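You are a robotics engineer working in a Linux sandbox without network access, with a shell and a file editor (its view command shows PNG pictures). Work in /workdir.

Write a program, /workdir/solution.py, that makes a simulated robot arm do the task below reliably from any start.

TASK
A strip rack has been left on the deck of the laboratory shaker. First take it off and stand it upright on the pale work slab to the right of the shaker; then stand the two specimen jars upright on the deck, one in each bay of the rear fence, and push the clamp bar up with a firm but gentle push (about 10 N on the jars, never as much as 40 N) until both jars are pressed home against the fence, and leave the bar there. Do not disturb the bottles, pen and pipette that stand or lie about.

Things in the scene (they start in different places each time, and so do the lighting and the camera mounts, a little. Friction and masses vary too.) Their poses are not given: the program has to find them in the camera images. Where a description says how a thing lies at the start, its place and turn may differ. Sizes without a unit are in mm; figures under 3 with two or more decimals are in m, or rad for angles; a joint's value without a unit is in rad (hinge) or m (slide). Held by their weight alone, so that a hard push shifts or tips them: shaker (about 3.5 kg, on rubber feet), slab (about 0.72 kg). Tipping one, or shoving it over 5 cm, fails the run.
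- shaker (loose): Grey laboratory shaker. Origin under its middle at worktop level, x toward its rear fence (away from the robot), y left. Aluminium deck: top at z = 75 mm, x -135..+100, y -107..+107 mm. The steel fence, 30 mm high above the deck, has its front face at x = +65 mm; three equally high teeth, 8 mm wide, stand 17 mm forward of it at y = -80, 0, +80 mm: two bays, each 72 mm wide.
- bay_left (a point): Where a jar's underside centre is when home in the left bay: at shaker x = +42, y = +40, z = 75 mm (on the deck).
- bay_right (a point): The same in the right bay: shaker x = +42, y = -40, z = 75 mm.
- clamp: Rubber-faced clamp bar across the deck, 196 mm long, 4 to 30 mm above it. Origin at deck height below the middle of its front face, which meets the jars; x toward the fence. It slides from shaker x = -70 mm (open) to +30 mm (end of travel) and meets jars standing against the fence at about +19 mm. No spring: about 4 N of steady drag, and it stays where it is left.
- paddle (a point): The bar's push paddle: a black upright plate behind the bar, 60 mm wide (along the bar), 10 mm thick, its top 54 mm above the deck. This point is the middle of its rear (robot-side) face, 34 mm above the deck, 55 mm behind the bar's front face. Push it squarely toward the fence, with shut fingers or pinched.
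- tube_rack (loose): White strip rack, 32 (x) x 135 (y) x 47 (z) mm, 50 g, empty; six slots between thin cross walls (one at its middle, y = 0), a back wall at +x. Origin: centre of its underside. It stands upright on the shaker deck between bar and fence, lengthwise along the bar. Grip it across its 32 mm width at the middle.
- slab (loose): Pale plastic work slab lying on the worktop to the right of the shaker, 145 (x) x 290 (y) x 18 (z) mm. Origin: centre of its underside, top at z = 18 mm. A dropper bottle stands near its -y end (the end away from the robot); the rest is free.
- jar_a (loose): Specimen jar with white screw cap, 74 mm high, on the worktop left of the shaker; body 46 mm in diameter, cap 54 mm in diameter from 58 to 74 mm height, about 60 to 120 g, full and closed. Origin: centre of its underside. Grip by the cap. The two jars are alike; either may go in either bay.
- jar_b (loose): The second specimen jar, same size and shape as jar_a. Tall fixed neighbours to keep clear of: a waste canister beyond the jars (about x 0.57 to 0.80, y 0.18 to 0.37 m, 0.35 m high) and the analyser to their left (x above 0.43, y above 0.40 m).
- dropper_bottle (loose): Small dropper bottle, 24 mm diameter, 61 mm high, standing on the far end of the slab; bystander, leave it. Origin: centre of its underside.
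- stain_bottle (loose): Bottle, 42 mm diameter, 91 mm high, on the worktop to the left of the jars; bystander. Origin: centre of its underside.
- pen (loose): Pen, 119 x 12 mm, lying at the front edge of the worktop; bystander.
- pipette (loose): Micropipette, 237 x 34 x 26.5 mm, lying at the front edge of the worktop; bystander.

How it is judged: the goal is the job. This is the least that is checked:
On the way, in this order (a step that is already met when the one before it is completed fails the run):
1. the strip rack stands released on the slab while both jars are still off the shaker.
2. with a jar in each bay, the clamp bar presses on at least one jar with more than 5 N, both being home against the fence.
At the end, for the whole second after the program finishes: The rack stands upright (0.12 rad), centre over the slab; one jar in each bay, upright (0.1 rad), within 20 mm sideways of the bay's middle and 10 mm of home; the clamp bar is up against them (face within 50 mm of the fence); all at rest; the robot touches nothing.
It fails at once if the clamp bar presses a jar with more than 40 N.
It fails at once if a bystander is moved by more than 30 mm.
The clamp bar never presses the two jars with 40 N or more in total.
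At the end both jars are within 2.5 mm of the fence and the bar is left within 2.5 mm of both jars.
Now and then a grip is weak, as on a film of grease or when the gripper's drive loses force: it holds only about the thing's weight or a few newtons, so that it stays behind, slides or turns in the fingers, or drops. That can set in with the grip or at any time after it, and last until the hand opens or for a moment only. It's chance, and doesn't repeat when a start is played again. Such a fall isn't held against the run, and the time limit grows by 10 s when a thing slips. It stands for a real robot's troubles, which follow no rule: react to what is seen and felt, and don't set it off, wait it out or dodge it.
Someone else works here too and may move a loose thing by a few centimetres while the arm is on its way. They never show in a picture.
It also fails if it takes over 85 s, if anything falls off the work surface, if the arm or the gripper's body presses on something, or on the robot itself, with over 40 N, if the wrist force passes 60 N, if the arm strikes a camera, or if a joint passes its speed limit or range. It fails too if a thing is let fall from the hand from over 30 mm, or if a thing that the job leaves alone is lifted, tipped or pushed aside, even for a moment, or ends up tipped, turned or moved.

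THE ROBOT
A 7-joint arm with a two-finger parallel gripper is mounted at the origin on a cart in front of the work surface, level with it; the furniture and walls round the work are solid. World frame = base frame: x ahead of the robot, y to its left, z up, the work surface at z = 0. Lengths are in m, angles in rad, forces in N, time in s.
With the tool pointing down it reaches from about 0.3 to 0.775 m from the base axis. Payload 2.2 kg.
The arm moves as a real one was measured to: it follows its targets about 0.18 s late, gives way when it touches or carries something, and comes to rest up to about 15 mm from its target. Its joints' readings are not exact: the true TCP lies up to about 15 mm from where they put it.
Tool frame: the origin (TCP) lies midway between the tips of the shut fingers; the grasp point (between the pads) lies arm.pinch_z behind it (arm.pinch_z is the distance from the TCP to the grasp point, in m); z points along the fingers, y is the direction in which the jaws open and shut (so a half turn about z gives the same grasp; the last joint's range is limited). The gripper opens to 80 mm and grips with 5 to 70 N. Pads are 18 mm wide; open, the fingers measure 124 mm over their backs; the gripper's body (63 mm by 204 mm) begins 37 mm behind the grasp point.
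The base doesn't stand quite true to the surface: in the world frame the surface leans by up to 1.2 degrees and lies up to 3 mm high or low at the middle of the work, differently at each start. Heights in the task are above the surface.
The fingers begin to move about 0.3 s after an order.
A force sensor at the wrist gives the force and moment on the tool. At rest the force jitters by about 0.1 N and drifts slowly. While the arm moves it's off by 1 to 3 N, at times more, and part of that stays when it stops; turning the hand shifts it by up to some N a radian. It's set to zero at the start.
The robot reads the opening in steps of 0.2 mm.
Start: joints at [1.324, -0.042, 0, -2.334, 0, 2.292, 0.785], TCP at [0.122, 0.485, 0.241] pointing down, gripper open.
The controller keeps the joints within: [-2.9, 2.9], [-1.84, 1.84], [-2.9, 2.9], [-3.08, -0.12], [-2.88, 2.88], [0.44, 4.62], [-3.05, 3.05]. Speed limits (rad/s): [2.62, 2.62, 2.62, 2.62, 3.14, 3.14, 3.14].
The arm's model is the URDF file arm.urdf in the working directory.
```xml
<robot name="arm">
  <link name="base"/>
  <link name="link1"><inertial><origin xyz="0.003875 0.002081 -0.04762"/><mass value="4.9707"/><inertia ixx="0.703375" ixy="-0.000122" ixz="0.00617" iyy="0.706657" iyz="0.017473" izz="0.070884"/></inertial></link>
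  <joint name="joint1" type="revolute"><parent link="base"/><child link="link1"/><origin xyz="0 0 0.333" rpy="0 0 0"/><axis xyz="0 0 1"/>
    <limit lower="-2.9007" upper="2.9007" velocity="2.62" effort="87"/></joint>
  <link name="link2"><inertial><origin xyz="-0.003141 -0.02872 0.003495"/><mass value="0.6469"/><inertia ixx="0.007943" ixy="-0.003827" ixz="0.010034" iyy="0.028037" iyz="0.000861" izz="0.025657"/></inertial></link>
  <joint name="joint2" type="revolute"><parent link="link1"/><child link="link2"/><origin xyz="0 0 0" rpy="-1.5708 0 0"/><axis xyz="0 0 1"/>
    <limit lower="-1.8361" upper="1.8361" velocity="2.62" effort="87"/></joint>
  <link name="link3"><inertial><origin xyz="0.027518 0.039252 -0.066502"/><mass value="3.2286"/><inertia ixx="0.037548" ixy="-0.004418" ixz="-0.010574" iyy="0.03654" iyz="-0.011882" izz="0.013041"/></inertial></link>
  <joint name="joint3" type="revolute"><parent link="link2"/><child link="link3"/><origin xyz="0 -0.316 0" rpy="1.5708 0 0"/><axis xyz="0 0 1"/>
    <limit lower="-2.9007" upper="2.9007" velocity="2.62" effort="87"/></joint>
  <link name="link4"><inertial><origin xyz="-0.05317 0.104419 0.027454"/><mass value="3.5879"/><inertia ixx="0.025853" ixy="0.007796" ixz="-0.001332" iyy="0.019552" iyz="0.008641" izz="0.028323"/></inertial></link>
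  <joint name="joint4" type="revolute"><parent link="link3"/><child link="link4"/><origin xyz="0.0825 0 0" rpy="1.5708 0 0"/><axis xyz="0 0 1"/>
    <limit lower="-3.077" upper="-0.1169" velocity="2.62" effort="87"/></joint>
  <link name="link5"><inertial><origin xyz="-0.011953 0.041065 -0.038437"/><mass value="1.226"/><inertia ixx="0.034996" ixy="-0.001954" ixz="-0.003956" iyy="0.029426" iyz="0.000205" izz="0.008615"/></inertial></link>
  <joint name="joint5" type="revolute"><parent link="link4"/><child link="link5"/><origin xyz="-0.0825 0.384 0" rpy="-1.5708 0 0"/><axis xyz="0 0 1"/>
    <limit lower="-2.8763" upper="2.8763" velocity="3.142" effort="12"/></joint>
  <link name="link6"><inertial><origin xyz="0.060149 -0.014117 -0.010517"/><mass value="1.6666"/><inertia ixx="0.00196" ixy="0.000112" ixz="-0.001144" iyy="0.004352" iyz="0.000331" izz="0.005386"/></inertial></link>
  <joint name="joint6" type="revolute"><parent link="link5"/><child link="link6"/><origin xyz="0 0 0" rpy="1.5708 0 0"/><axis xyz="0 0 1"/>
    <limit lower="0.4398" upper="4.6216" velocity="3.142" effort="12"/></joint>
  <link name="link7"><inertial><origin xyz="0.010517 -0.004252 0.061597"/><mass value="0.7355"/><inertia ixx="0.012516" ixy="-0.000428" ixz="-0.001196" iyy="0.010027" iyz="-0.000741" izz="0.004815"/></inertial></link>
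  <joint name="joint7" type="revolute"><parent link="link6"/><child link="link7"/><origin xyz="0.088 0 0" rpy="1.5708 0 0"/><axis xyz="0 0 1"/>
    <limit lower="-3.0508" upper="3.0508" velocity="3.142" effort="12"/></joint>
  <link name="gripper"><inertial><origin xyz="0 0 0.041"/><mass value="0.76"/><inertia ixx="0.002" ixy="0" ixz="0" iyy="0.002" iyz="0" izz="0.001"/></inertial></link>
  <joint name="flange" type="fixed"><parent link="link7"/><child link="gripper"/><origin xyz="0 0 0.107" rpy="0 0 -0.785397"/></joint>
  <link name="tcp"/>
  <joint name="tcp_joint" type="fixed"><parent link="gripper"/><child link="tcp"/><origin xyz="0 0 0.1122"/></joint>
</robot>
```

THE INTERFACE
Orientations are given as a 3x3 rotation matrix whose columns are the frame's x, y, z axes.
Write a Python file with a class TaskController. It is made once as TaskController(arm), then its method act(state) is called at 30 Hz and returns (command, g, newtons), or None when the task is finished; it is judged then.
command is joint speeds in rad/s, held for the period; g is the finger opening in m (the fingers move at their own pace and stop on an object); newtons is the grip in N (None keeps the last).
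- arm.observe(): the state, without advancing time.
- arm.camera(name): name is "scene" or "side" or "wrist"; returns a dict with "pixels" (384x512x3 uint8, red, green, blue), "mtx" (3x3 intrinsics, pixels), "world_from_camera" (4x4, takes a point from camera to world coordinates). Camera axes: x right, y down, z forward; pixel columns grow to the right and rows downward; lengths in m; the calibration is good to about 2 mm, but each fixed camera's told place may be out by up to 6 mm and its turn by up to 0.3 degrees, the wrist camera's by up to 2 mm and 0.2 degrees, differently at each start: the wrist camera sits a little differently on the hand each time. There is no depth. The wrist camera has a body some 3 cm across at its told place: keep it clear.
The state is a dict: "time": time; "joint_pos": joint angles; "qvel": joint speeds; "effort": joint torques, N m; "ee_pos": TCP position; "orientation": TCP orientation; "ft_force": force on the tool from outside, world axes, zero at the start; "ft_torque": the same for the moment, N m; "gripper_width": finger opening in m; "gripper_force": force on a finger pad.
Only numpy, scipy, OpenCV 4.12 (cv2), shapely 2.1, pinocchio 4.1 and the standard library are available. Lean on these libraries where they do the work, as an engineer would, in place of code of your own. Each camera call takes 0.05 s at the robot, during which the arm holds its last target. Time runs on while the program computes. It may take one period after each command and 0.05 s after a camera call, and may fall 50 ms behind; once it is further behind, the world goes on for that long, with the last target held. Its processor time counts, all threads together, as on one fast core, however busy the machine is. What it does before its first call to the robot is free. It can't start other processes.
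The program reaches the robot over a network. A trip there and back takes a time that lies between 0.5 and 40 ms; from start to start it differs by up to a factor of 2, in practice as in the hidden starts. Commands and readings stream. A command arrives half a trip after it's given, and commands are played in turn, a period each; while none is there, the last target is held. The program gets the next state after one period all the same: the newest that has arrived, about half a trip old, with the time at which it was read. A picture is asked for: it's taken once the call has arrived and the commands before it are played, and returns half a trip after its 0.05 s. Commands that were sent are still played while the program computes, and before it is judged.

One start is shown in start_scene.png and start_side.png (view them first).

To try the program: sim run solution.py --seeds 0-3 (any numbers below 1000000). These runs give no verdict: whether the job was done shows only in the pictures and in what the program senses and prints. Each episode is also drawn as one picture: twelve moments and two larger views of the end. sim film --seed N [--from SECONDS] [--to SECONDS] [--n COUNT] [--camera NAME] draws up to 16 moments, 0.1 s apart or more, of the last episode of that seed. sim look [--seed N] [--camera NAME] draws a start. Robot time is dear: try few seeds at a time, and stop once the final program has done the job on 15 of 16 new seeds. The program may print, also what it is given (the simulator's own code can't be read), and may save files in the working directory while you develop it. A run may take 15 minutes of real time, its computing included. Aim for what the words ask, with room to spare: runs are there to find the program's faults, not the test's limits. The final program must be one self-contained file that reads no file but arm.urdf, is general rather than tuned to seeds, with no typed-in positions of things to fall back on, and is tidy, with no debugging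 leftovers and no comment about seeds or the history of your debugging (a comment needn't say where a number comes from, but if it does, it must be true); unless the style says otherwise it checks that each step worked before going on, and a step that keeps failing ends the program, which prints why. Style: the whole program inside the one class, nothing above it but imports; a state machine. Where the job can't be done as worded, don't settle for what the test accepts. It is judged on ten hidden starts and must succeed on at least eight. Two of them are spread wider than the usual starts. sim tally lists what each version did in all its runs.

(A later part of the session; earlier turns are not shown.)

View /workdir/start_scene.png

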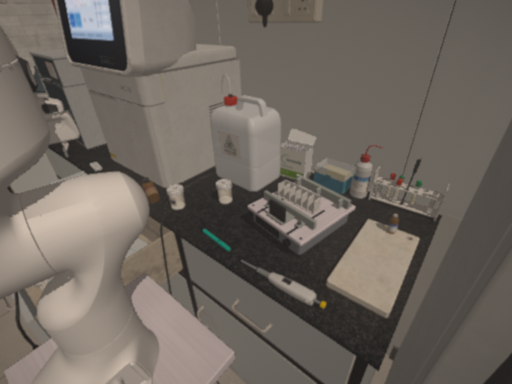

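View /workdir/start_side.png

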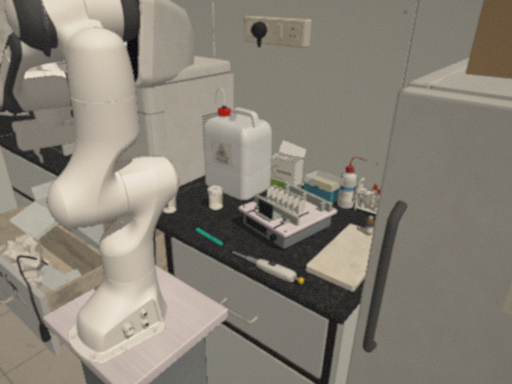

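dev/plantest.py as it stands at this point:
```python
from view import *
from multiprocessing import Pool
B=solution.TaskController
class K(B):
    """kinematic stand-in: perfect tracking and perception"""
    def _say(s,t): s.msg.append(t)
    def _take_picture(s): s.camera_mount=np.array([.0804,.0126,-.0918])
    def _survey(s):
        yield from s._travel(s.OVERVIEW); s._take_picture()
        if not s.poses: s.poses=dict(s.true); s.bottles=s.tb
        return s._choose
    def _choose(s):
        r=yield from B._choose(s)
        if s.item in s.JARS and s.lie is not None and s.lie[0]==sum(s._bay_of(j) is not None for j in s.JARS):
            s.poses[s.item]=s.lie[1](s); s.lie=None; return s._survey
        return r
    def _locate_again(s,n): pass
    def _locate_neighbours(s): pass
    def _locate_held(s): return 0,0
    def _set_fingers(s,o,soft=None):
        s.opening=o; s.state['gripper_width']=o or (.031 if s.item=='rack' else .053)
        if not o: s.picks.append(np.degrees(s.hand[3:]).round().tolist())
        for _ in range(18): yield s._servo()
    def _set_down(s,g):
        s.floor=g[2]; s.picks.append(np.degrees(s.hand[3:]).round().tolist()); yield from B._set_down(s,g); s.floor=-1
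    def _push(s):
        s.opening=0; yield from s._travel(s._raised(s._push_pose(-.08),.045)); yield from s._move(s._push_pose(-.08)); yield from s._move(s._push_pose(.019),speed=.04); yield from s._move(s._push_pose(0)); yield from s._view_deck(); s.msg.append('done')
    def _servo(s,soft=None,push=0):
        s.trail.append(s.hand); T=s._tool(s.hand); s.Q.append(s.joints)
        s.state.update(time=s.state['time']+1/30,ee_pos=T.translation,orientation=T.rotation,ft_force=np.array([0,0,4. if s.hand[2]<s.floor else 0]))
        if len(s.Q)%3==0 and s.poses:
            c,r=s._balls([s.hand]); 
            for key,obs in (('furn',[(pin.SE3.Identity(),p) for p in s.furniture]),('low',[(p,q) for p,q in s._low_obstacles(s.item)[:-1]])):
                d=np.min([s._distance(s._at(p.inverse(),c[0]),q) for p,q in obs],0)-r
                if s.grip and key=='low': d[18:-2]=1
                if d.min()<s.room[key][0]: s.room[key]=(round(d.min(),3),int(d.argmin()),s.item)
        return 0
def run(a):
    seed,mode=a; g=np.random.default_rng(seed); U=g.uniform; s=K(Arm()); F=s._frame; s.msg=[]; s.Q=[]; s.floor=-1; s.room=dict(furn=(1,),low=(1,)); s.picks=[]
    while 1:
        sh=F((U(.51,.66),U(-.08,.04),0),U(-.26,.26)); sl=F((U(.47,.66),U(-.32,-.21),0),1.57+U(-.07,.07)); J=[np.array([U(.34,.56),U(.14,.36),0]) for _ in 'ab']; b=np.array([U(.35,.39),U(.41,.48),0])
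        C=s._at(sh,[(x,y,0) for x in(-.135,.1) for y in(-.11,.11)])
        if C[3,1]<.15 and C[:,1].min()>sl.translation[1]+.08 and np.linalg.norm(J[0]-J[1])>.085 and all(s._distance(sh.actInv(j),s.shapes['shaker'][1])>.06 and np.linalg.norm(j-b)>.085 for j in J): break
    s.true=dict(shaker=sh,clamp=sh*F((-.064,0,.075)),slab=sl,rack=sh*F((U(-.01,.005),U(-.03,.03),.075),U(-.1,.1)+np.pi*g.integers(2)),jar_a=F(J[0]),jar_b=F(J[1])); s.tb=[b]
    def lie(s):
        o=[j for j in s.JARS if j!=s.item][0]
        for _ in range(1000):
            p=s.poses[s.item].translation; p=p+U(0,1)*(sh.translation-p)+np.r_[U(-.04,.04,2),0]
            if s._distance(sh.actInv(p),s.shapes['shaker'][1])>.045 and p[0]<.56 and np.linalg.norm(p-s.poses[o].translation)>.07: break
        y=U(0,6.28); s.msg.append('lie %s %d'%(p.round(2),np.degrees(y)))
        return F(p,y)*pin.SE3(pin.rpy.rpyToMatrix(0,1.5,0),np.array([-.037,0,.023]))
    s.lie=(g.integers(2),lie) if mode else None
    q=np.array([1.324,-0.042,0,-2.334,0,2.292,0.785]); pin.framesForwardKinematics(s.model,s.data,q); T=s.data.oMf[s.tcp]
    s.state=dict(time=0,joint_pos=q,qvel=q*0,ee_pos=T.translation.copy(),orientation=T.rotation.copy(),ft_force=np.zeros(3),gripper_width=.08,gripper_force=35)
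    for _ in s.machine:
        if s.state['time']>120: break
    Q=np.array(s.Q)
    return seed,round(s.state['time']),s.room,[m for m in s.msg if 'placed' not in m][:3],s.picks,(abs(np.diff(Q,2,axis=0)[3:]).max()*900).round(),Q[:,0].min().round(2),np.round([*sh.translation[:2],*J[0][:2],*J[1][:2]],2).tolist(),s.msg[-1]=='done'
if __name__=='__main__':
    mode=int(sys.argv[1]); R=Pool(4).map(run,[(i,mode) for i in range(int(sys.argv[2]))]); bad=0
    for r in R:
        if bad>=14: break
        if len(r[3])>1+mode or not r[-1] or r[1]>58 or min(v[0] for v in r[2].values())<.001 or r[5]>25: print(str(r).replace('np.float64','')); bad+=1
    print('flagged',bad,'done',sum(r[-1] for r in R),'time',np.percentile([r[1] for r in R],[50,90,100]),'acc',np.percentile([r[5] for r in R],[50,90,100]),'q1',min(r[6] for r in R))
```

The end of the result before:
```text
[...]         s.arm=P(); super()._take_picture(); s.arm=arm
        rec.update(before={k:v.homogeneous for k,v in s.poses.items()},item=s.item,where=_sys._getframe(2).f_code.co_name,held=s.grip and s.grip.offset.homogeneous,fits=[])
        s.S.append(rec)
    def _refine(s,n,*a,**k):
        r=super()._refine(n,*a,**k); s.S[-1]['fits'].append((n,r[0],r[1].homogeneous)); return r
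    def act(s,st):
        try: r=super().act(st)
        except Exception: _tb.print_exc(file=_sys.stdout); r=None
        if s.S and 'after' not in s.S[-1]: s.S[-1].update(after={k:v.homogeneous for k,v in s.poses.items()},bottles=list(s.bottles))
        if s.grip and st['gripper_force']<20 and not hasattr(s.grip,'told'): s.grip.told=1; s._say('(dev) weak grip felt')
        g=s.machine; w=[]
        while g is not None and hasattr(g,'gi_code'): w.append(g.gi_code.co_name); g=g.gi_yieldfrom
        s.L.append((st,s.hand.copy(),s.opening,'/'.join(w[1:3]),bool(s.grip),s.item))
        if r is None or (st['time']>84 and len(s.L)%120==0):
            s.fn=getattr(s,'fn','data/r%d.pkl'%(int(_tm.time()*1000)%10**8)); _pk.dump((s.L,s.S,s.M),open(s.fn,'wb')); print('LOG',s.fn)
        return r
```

```bash
cd /workdir/dev && export OMP_NUM_THREADS=1 && sed -i 's/    def _locate_neighbours(s): pass/    def _locate_neighbours(s): pass\n    def _locate_clamp(s): pass/; s/_low_obstacles(s.item)\[:-1\]/_low_obstacles(s.item)[:-2]/' plantest.py && python3 plantest.py 0 200 | tail -8
```

```text
(61, 47, {'furn': ((-0.014), 16, 'jar_a'), 'low': ((0.003), 2, 'rack')}, ['done'], [[92.0, 0.0], [94.0, 0.0], [100.0, 0.0], [100.0, 0.0], [220.0, -46.0], [-110.0, -46.0]], (5.0), (-0.5), [0.57, 0.01, 0.56, 0.35, 0.38, 0.29], True)
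(159, 47, {'furn': ((-0.017), 15, 'jar_a'), 'low': ((0.007), 6, 'jar_a')}, ['done'], [[85.0, 0.0], [89.0, 0.0], [90.0, 0.0], [90.0, 0.0], [210.0, -46.0], [-120.0, -46.0]], (5.0), (-0.68), [0.63, -0.01, 0.56, 0.34, 0.38, 0.21], True)
(165, 43, {'furn': ((-0.0), 4, 'jar_b'), 'low': ((0.001), 2, 'rack')}, ['done'], [[101.0, 0.0], [87.0, 0.0], [220.0, -46.0], [180.0, -46.0], [250.0, 0.0], [140.0, 0.0]], (6.0), (-0.35), [0.58, -0.01, 0.36, 0.36, 0.56, 0.35], True)
flagged 3 done 200 time [42. 43. 47.] acc [6. 6. 8.] q1 -0.68
```

```bash
cd /workdir && sim run solution.py --seeds 100-103 | tee -a dev/final.txt
```

```text
seed 100: ran (47.63 s, 1.56 s of it while the program computed)
  peaks (forces smoothed over 0.04 s; joint_speed as a share of its limit): {'wrist_N': 15.62, 'joint_speed': 0.73}
  printed:
     13.6 s  rack placed
     24.1 s  jar_a placed
     36.0 s  jar_b placed
     44.6 s  bar pressed with 11.5 N beyond its drag of 3.9 N
     46.1 s  done: both jars stand in their bays, the bar is 0.7 mm from home
seed 101: ran (49.57 s, 1.82 s of it while the program computed)
  peaks (forces smoothed over 0.04 s; joint_speed as a share of its limit): {'wrist_N': 15.63, 'joint_speed': 0.73}
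  printed:
     14.2 s  rack placed
     26.6 s  jar_b placed
     37.3 s  jar_a placed
     46.5 s  bar pressed with 11.6 N beyond its drag of 4.6 N
     48.0 s  done: both jars stand in their bays, the bar is 0.5 mm from home
seed 102: ran (52.38 s, 1.72 s of it while the program computed)
  peaks (forces smoothed over 0.04 s; joint_speed as a share of its limit): {'wrist_N': 16.19, 'joint_speed': 0.73}; upsets: ['jar_a was moved 26 mm at 15.2 s']
  printed:
     13.8 s  rack placed
     18.3 s  lift failed: the grip on jar_b went weak
     29.8 s  jar_b placed
     40.1 s  jar_a placed
     49.1 s  bar pressed with 11.4 N beyond its drag of 4.5 N
     50.8 s  done: both jars stand in their bays, the bar is 1.1 mm from home
seed 103: ran (50.2 s, 1.82 s of it while the program computed)
  peaks (forces smoothed over 0.04 s; joint_speed as a share of its limit): {'wrist_N': 15.75, 'joint_speed': 0.73}; upsets: ['jar_a was moved 18 mm at 16.6 s']
  printed:
     15.3 s  rack placed
     26.1 s  jar_b placed
     38.5 s  jar_a placed
     47.1 s  bar pressed with 11.5 N beyond its drag of 4.4 N
     48.7 s  done: both jars stand in their bays, the bar is 0.6 mm from home
seed 100 drawn, picture: /workdir/pics/film_79_100.png
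seed 101 drawn, picture: /workdir/pics/film_79_101.png
seed 102 drawn, picture: /workdir/pics/film_79_102.png
seed 103 drawn, picture: /workdir/pics/film_79_103.png
4 run
```

View /workdir/pics/film_79_100.png

View /workdir/pics/film_79_102.png

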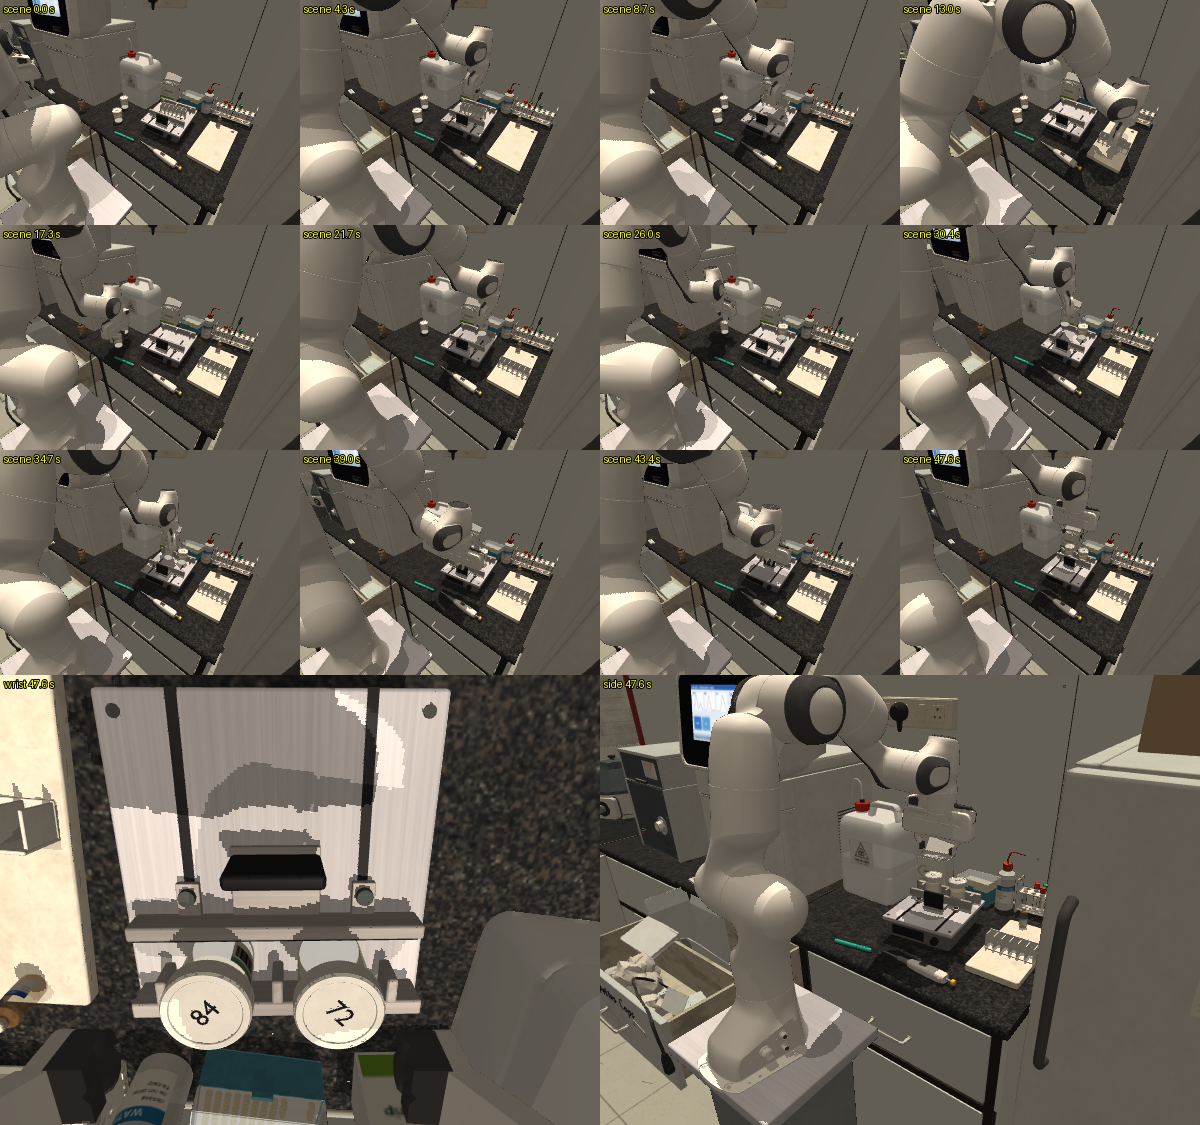

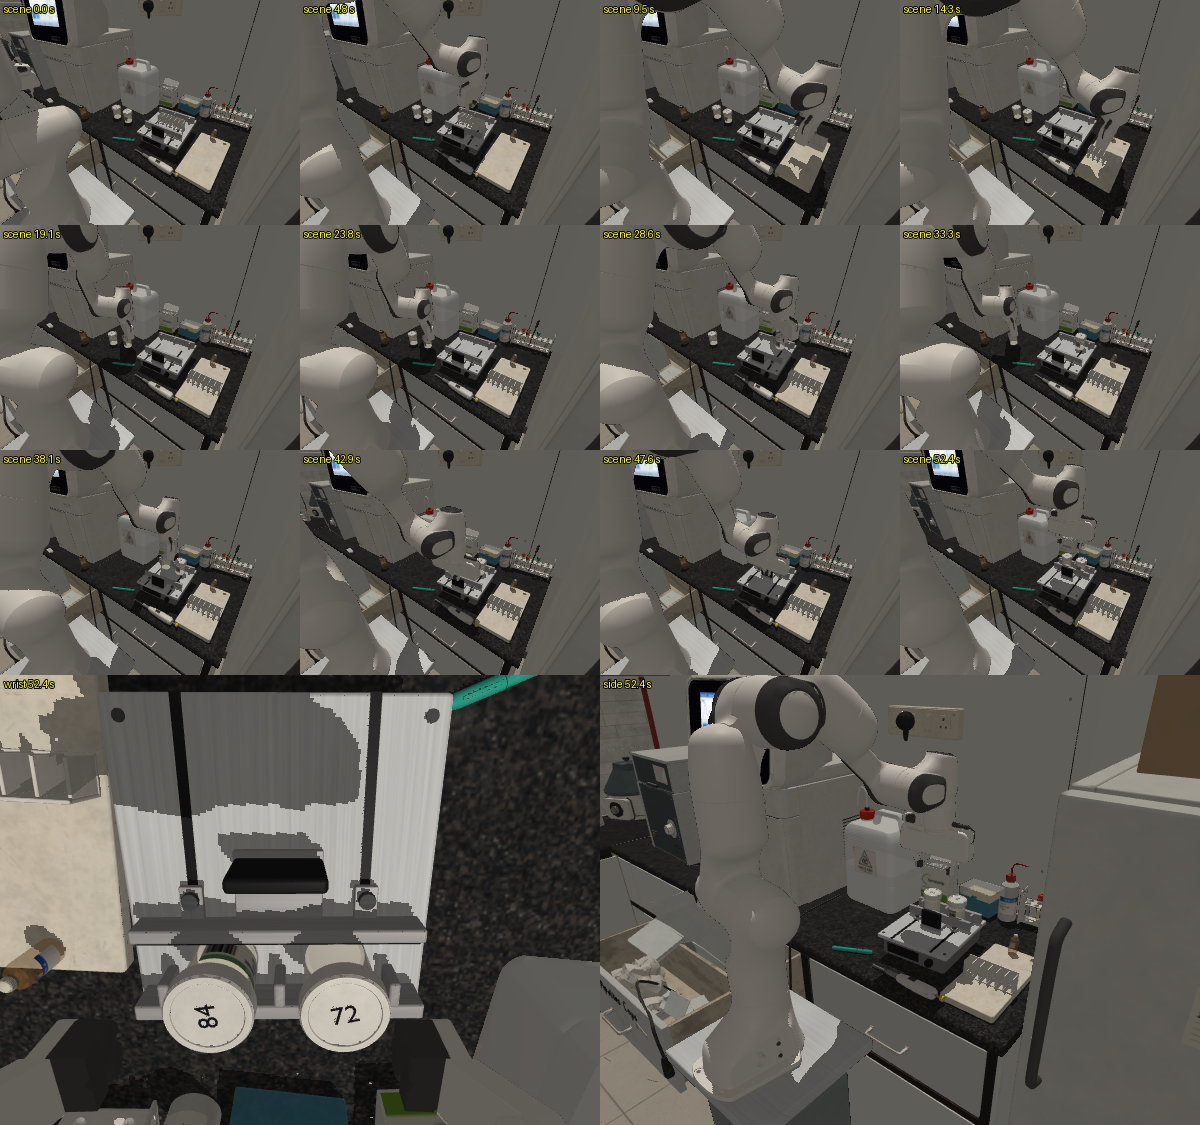

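```bash
cd /workdir && sim run solution.py --seeds 104-107 | tee -a dev/final.txt
```

```text
seed 104: ran (46.8 s, 1.72 s of it while the program computed)
  peaks (forces smoothed over 0.04 s; joint_speed as a share of its limit): {'wrist_N': 15.82, 'joint_speed': 0.73}
  printed:
     13.6 s  rack placed
     24.5 s  jar_b placed
     35.0 s  jar_a placed
     43.9 s  bar pressed with 11.4 N beyond its drag of 4.5 N
     45.3 s  done: both jars stand in their bays, the bar is 0.5 mm from home
seed 105: ran (50.65 s, 1.62 s of it while the program computed)
  peaks (forces smoothed over 0.04 s; joint_speed as a share of its limit): {'wrist_N': 15.8, 'joint_speed': 0.73}; upsets: ['jar_a was moved 29 mm at 15.2 s']
  printed:
     13.6 s  rack placed
     24.5 s  jar_b placed
     38.9 s  jar_a placed
     47.7 s  bar pressed with 11.4 N beyond its drag of 4.3 N
     49.1 s  done: both jars stand in their bays, the bar is 0.5 mm from home
seed 106: ran (46.88 s, 1.51 s of it while the program computed)
  peaks (forces smoothed over 0.04 s; joint_speed as a share of its limit): {'wrist_N': 16.01, 'joint_speed': 0.73}
  printed:
     13.7 s  rack placed
     24.5 s  jar_b placed
     35.0 s  jar_a placed
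     43.8 s  bar pressed with 11.5 N beyond its drag of 4.4 N
     45.3 s  done: both jars stand in their bays, the bar is 0.8 mm from home
seed 107: ran (53.04 s, 1.62 s of it while the program computed)
  peaks (forces smoothed over 0.04 s; joint_speed as a share of its limit): {'wrist_N': 15.96, 'joint_speed': 0.73}
  printed:
      8.1 s  carry failed: the grip on rack went weak
     20.5 s  rack placed
     31.0 s  jar_b placed
     41.1 s  jar_a placed
     50.0 s  bar pressed with 11.4 N beyond its drag of 4.6 N
     51.5 s  done: both jars stand in their bays, the bar is 0.5 mm from home
seed 104 drawn, picture: /workdir/pics/film_83_104.png
seed 105 drawn, picture: /workdir/pics/film_83_105.png
seed 106 drawn, picture: /workdir/pics/film_83_106.png
seed 107 drawn, picture: /workdir/pics/film_83_107.png
4 run
```

View /workdir/pics/film_83_107.png

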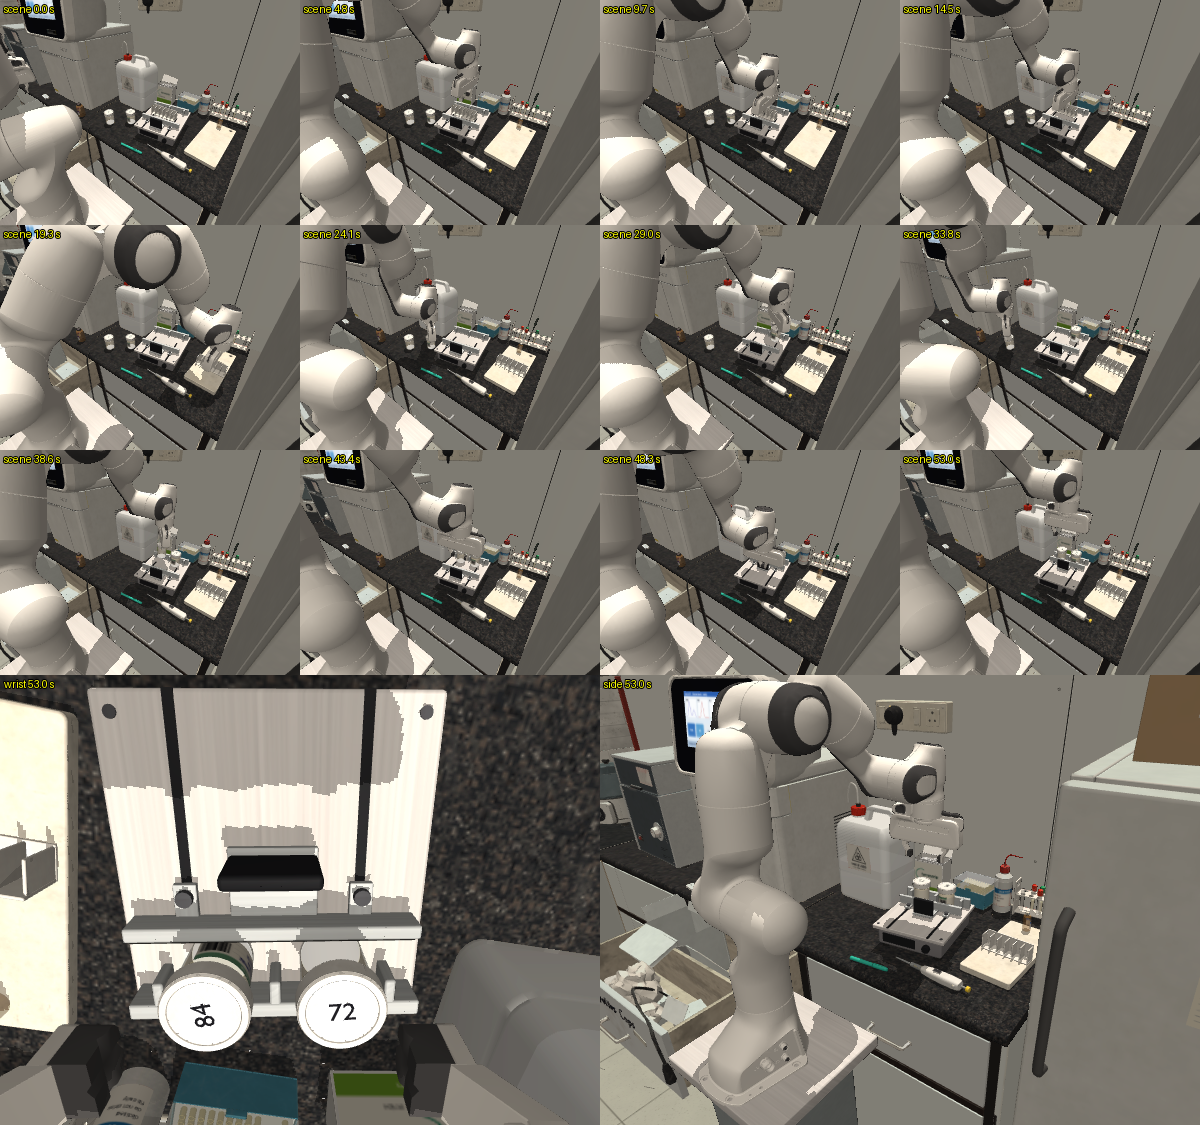

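```bash
cd /workdir && sim run solution.py --seeds 108-111 | tee -a dev/final.txt
```

```text
seed 108: ran (52.62 s, 1.88 s of it while the program computed)
  peaks (forces smoothed over 0.04 s; joint_speed as a share of its limit): {'wrist_N': 15.88, 'joint_speed': 0.73}; upsets: ['jar_a was moved 27 mm at 21.1 s']
  printed:
      7.2 s  lift failed: the grip on rack went weak
     19.7 s  rack placed
     30.3 s  jar_b placed
     40.8 s  jar_a placed
     49.5 s  bar pressed with 11.5 N beyond its drag of 4.4 N
     51.0 s  done: both jars stand in their bays, the bar is 0.5 mm from home
seed 109: ran (46.63 s, 1.67 s of it while the program computed)
  peaks (forces smoothed over 0.04 s; joint_speed as a share of its limit): {'wrist_N': 16.12, 'joint_speed': 0.73}
  printed:
     13.8 s  rack placed
     24.2 s  jar_a placed
     34.7 s  jar_b placed
     43.4 s  bar pressed with 11.5 N beyond its drag of 4.7 N
     45.0 s  done: both jars stand in their bays, the bar is 0.6 mm from home
seed 110: ran (46.52 s, 1.47 s of it while the program computed)
  peaks (forces smoothed over 0.04 s; joint_speed as a share of its limit): {'wrist_N': 15.91, 'joint_speed': 0.73}
  printed:
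     14.1 s  rack placed
     24.4 s  jar_a placed
     34.8 s  jar_b placed
     43.4 s  bar pressed with 11.4 N beyond its drag of 4.4 N
     44.9 s  done: both jars stand in their bays, the bar is 0.6 mm from home
seed 111: ran (66.15 s, 4.97 s of it while the program computed)
  peaks (forces smoothed over 0.04 s; joint_speed as a share of its limit): {'wrist_N': 25.63, 'joint_speed': 0.74}
  printed:
     13.6 s  rack placed
     27.7 s  place failed: jar_b is not to be seen (match 0.46)
     29.7 s  survey failed: jar_b is not to be seen (match 0.46)
     33.5 s  approach failed: jar_b is not to be seen (match 0.43)
     41.6 s  grasp failed: the fingers shut to 2 mm on jar_b
     45.4 s  survey failed: jar_b is not to be seen (match 0.48)
     49.2 s  approach failed: jar_b is not to be seen (match 0.41)
     51.3 s  survey failed: jar_b is not to be seen (match 0.50)
     54.9 s  approach failed: jar_b is not to be seen (match 0.42)
     59.0 s  approach failed: jar_b is not to be seen (match 0.48)
     60.9 s  survey failed: jar_b is not to be seen (match 0.50)
     64.6 s  approach failed: jar_b is not to be seen (match 0.39)
     64.8 s  giving up: approach keeps failing, for the reasons above
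seed 108 drawn, picture: /workdir/pics/film_87_108.png
seed 109 drawn, picture: /workdir/pics/film_87_109.png
seed 110 drawn, picture: /workdir/pics/film_87_110.png
seed 111 drawn, picture: /workdir/pics/film_87_111.png
4 run
```

View /workdir/pics/film_87_111.png

```bash
cd /workdir && sim film --seed 111 --from 15 --to 28 --n 16 --camera wrist
```

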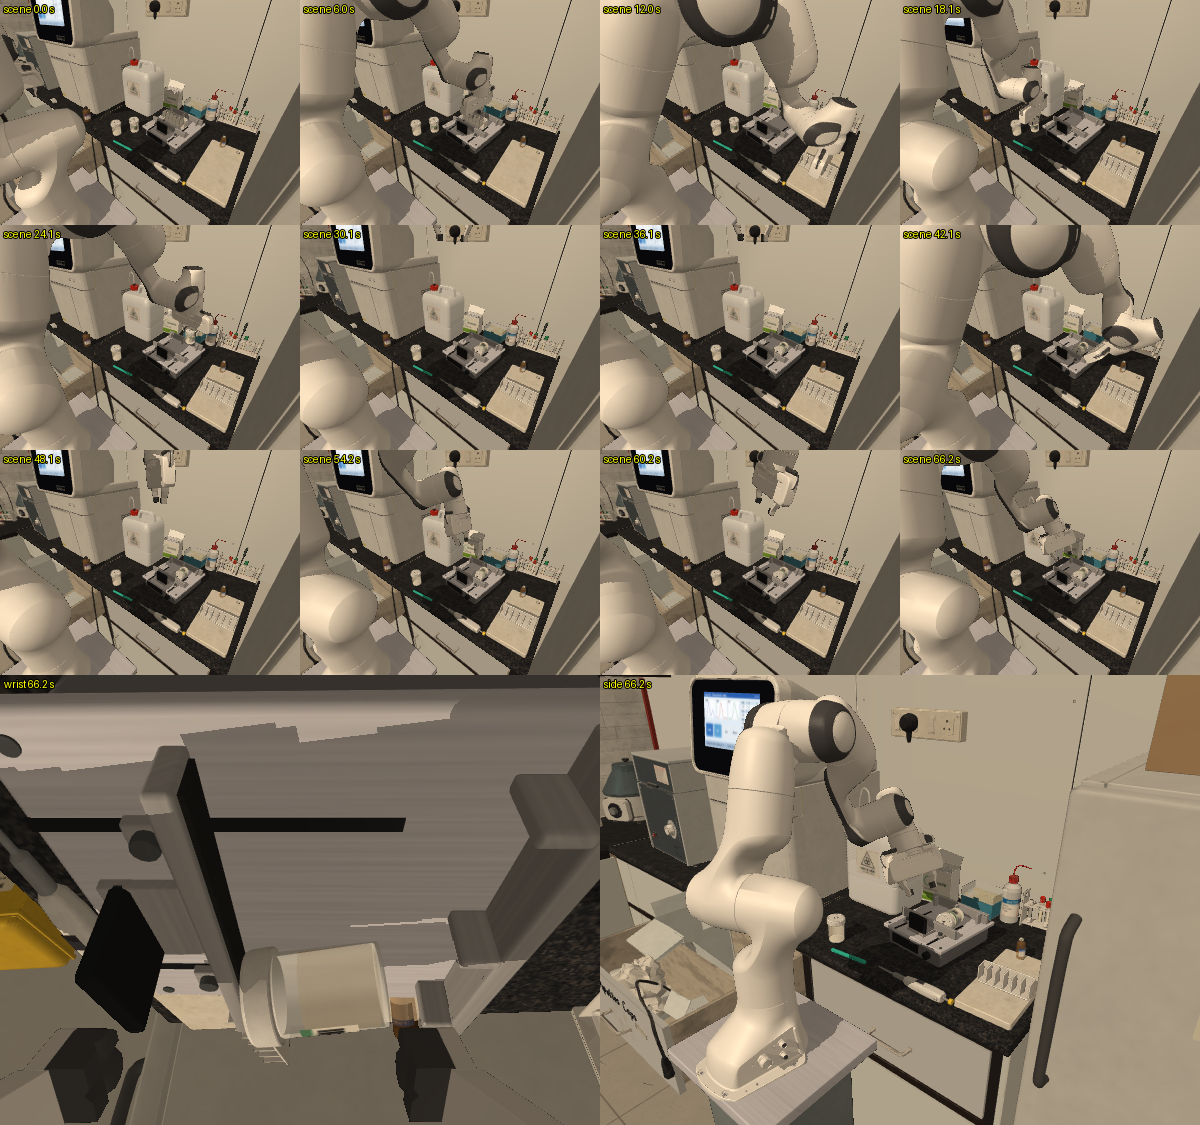

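```text
picture: /workdir/pics/part_3_111.png
```

View /workdir/pics/part_3_111.png

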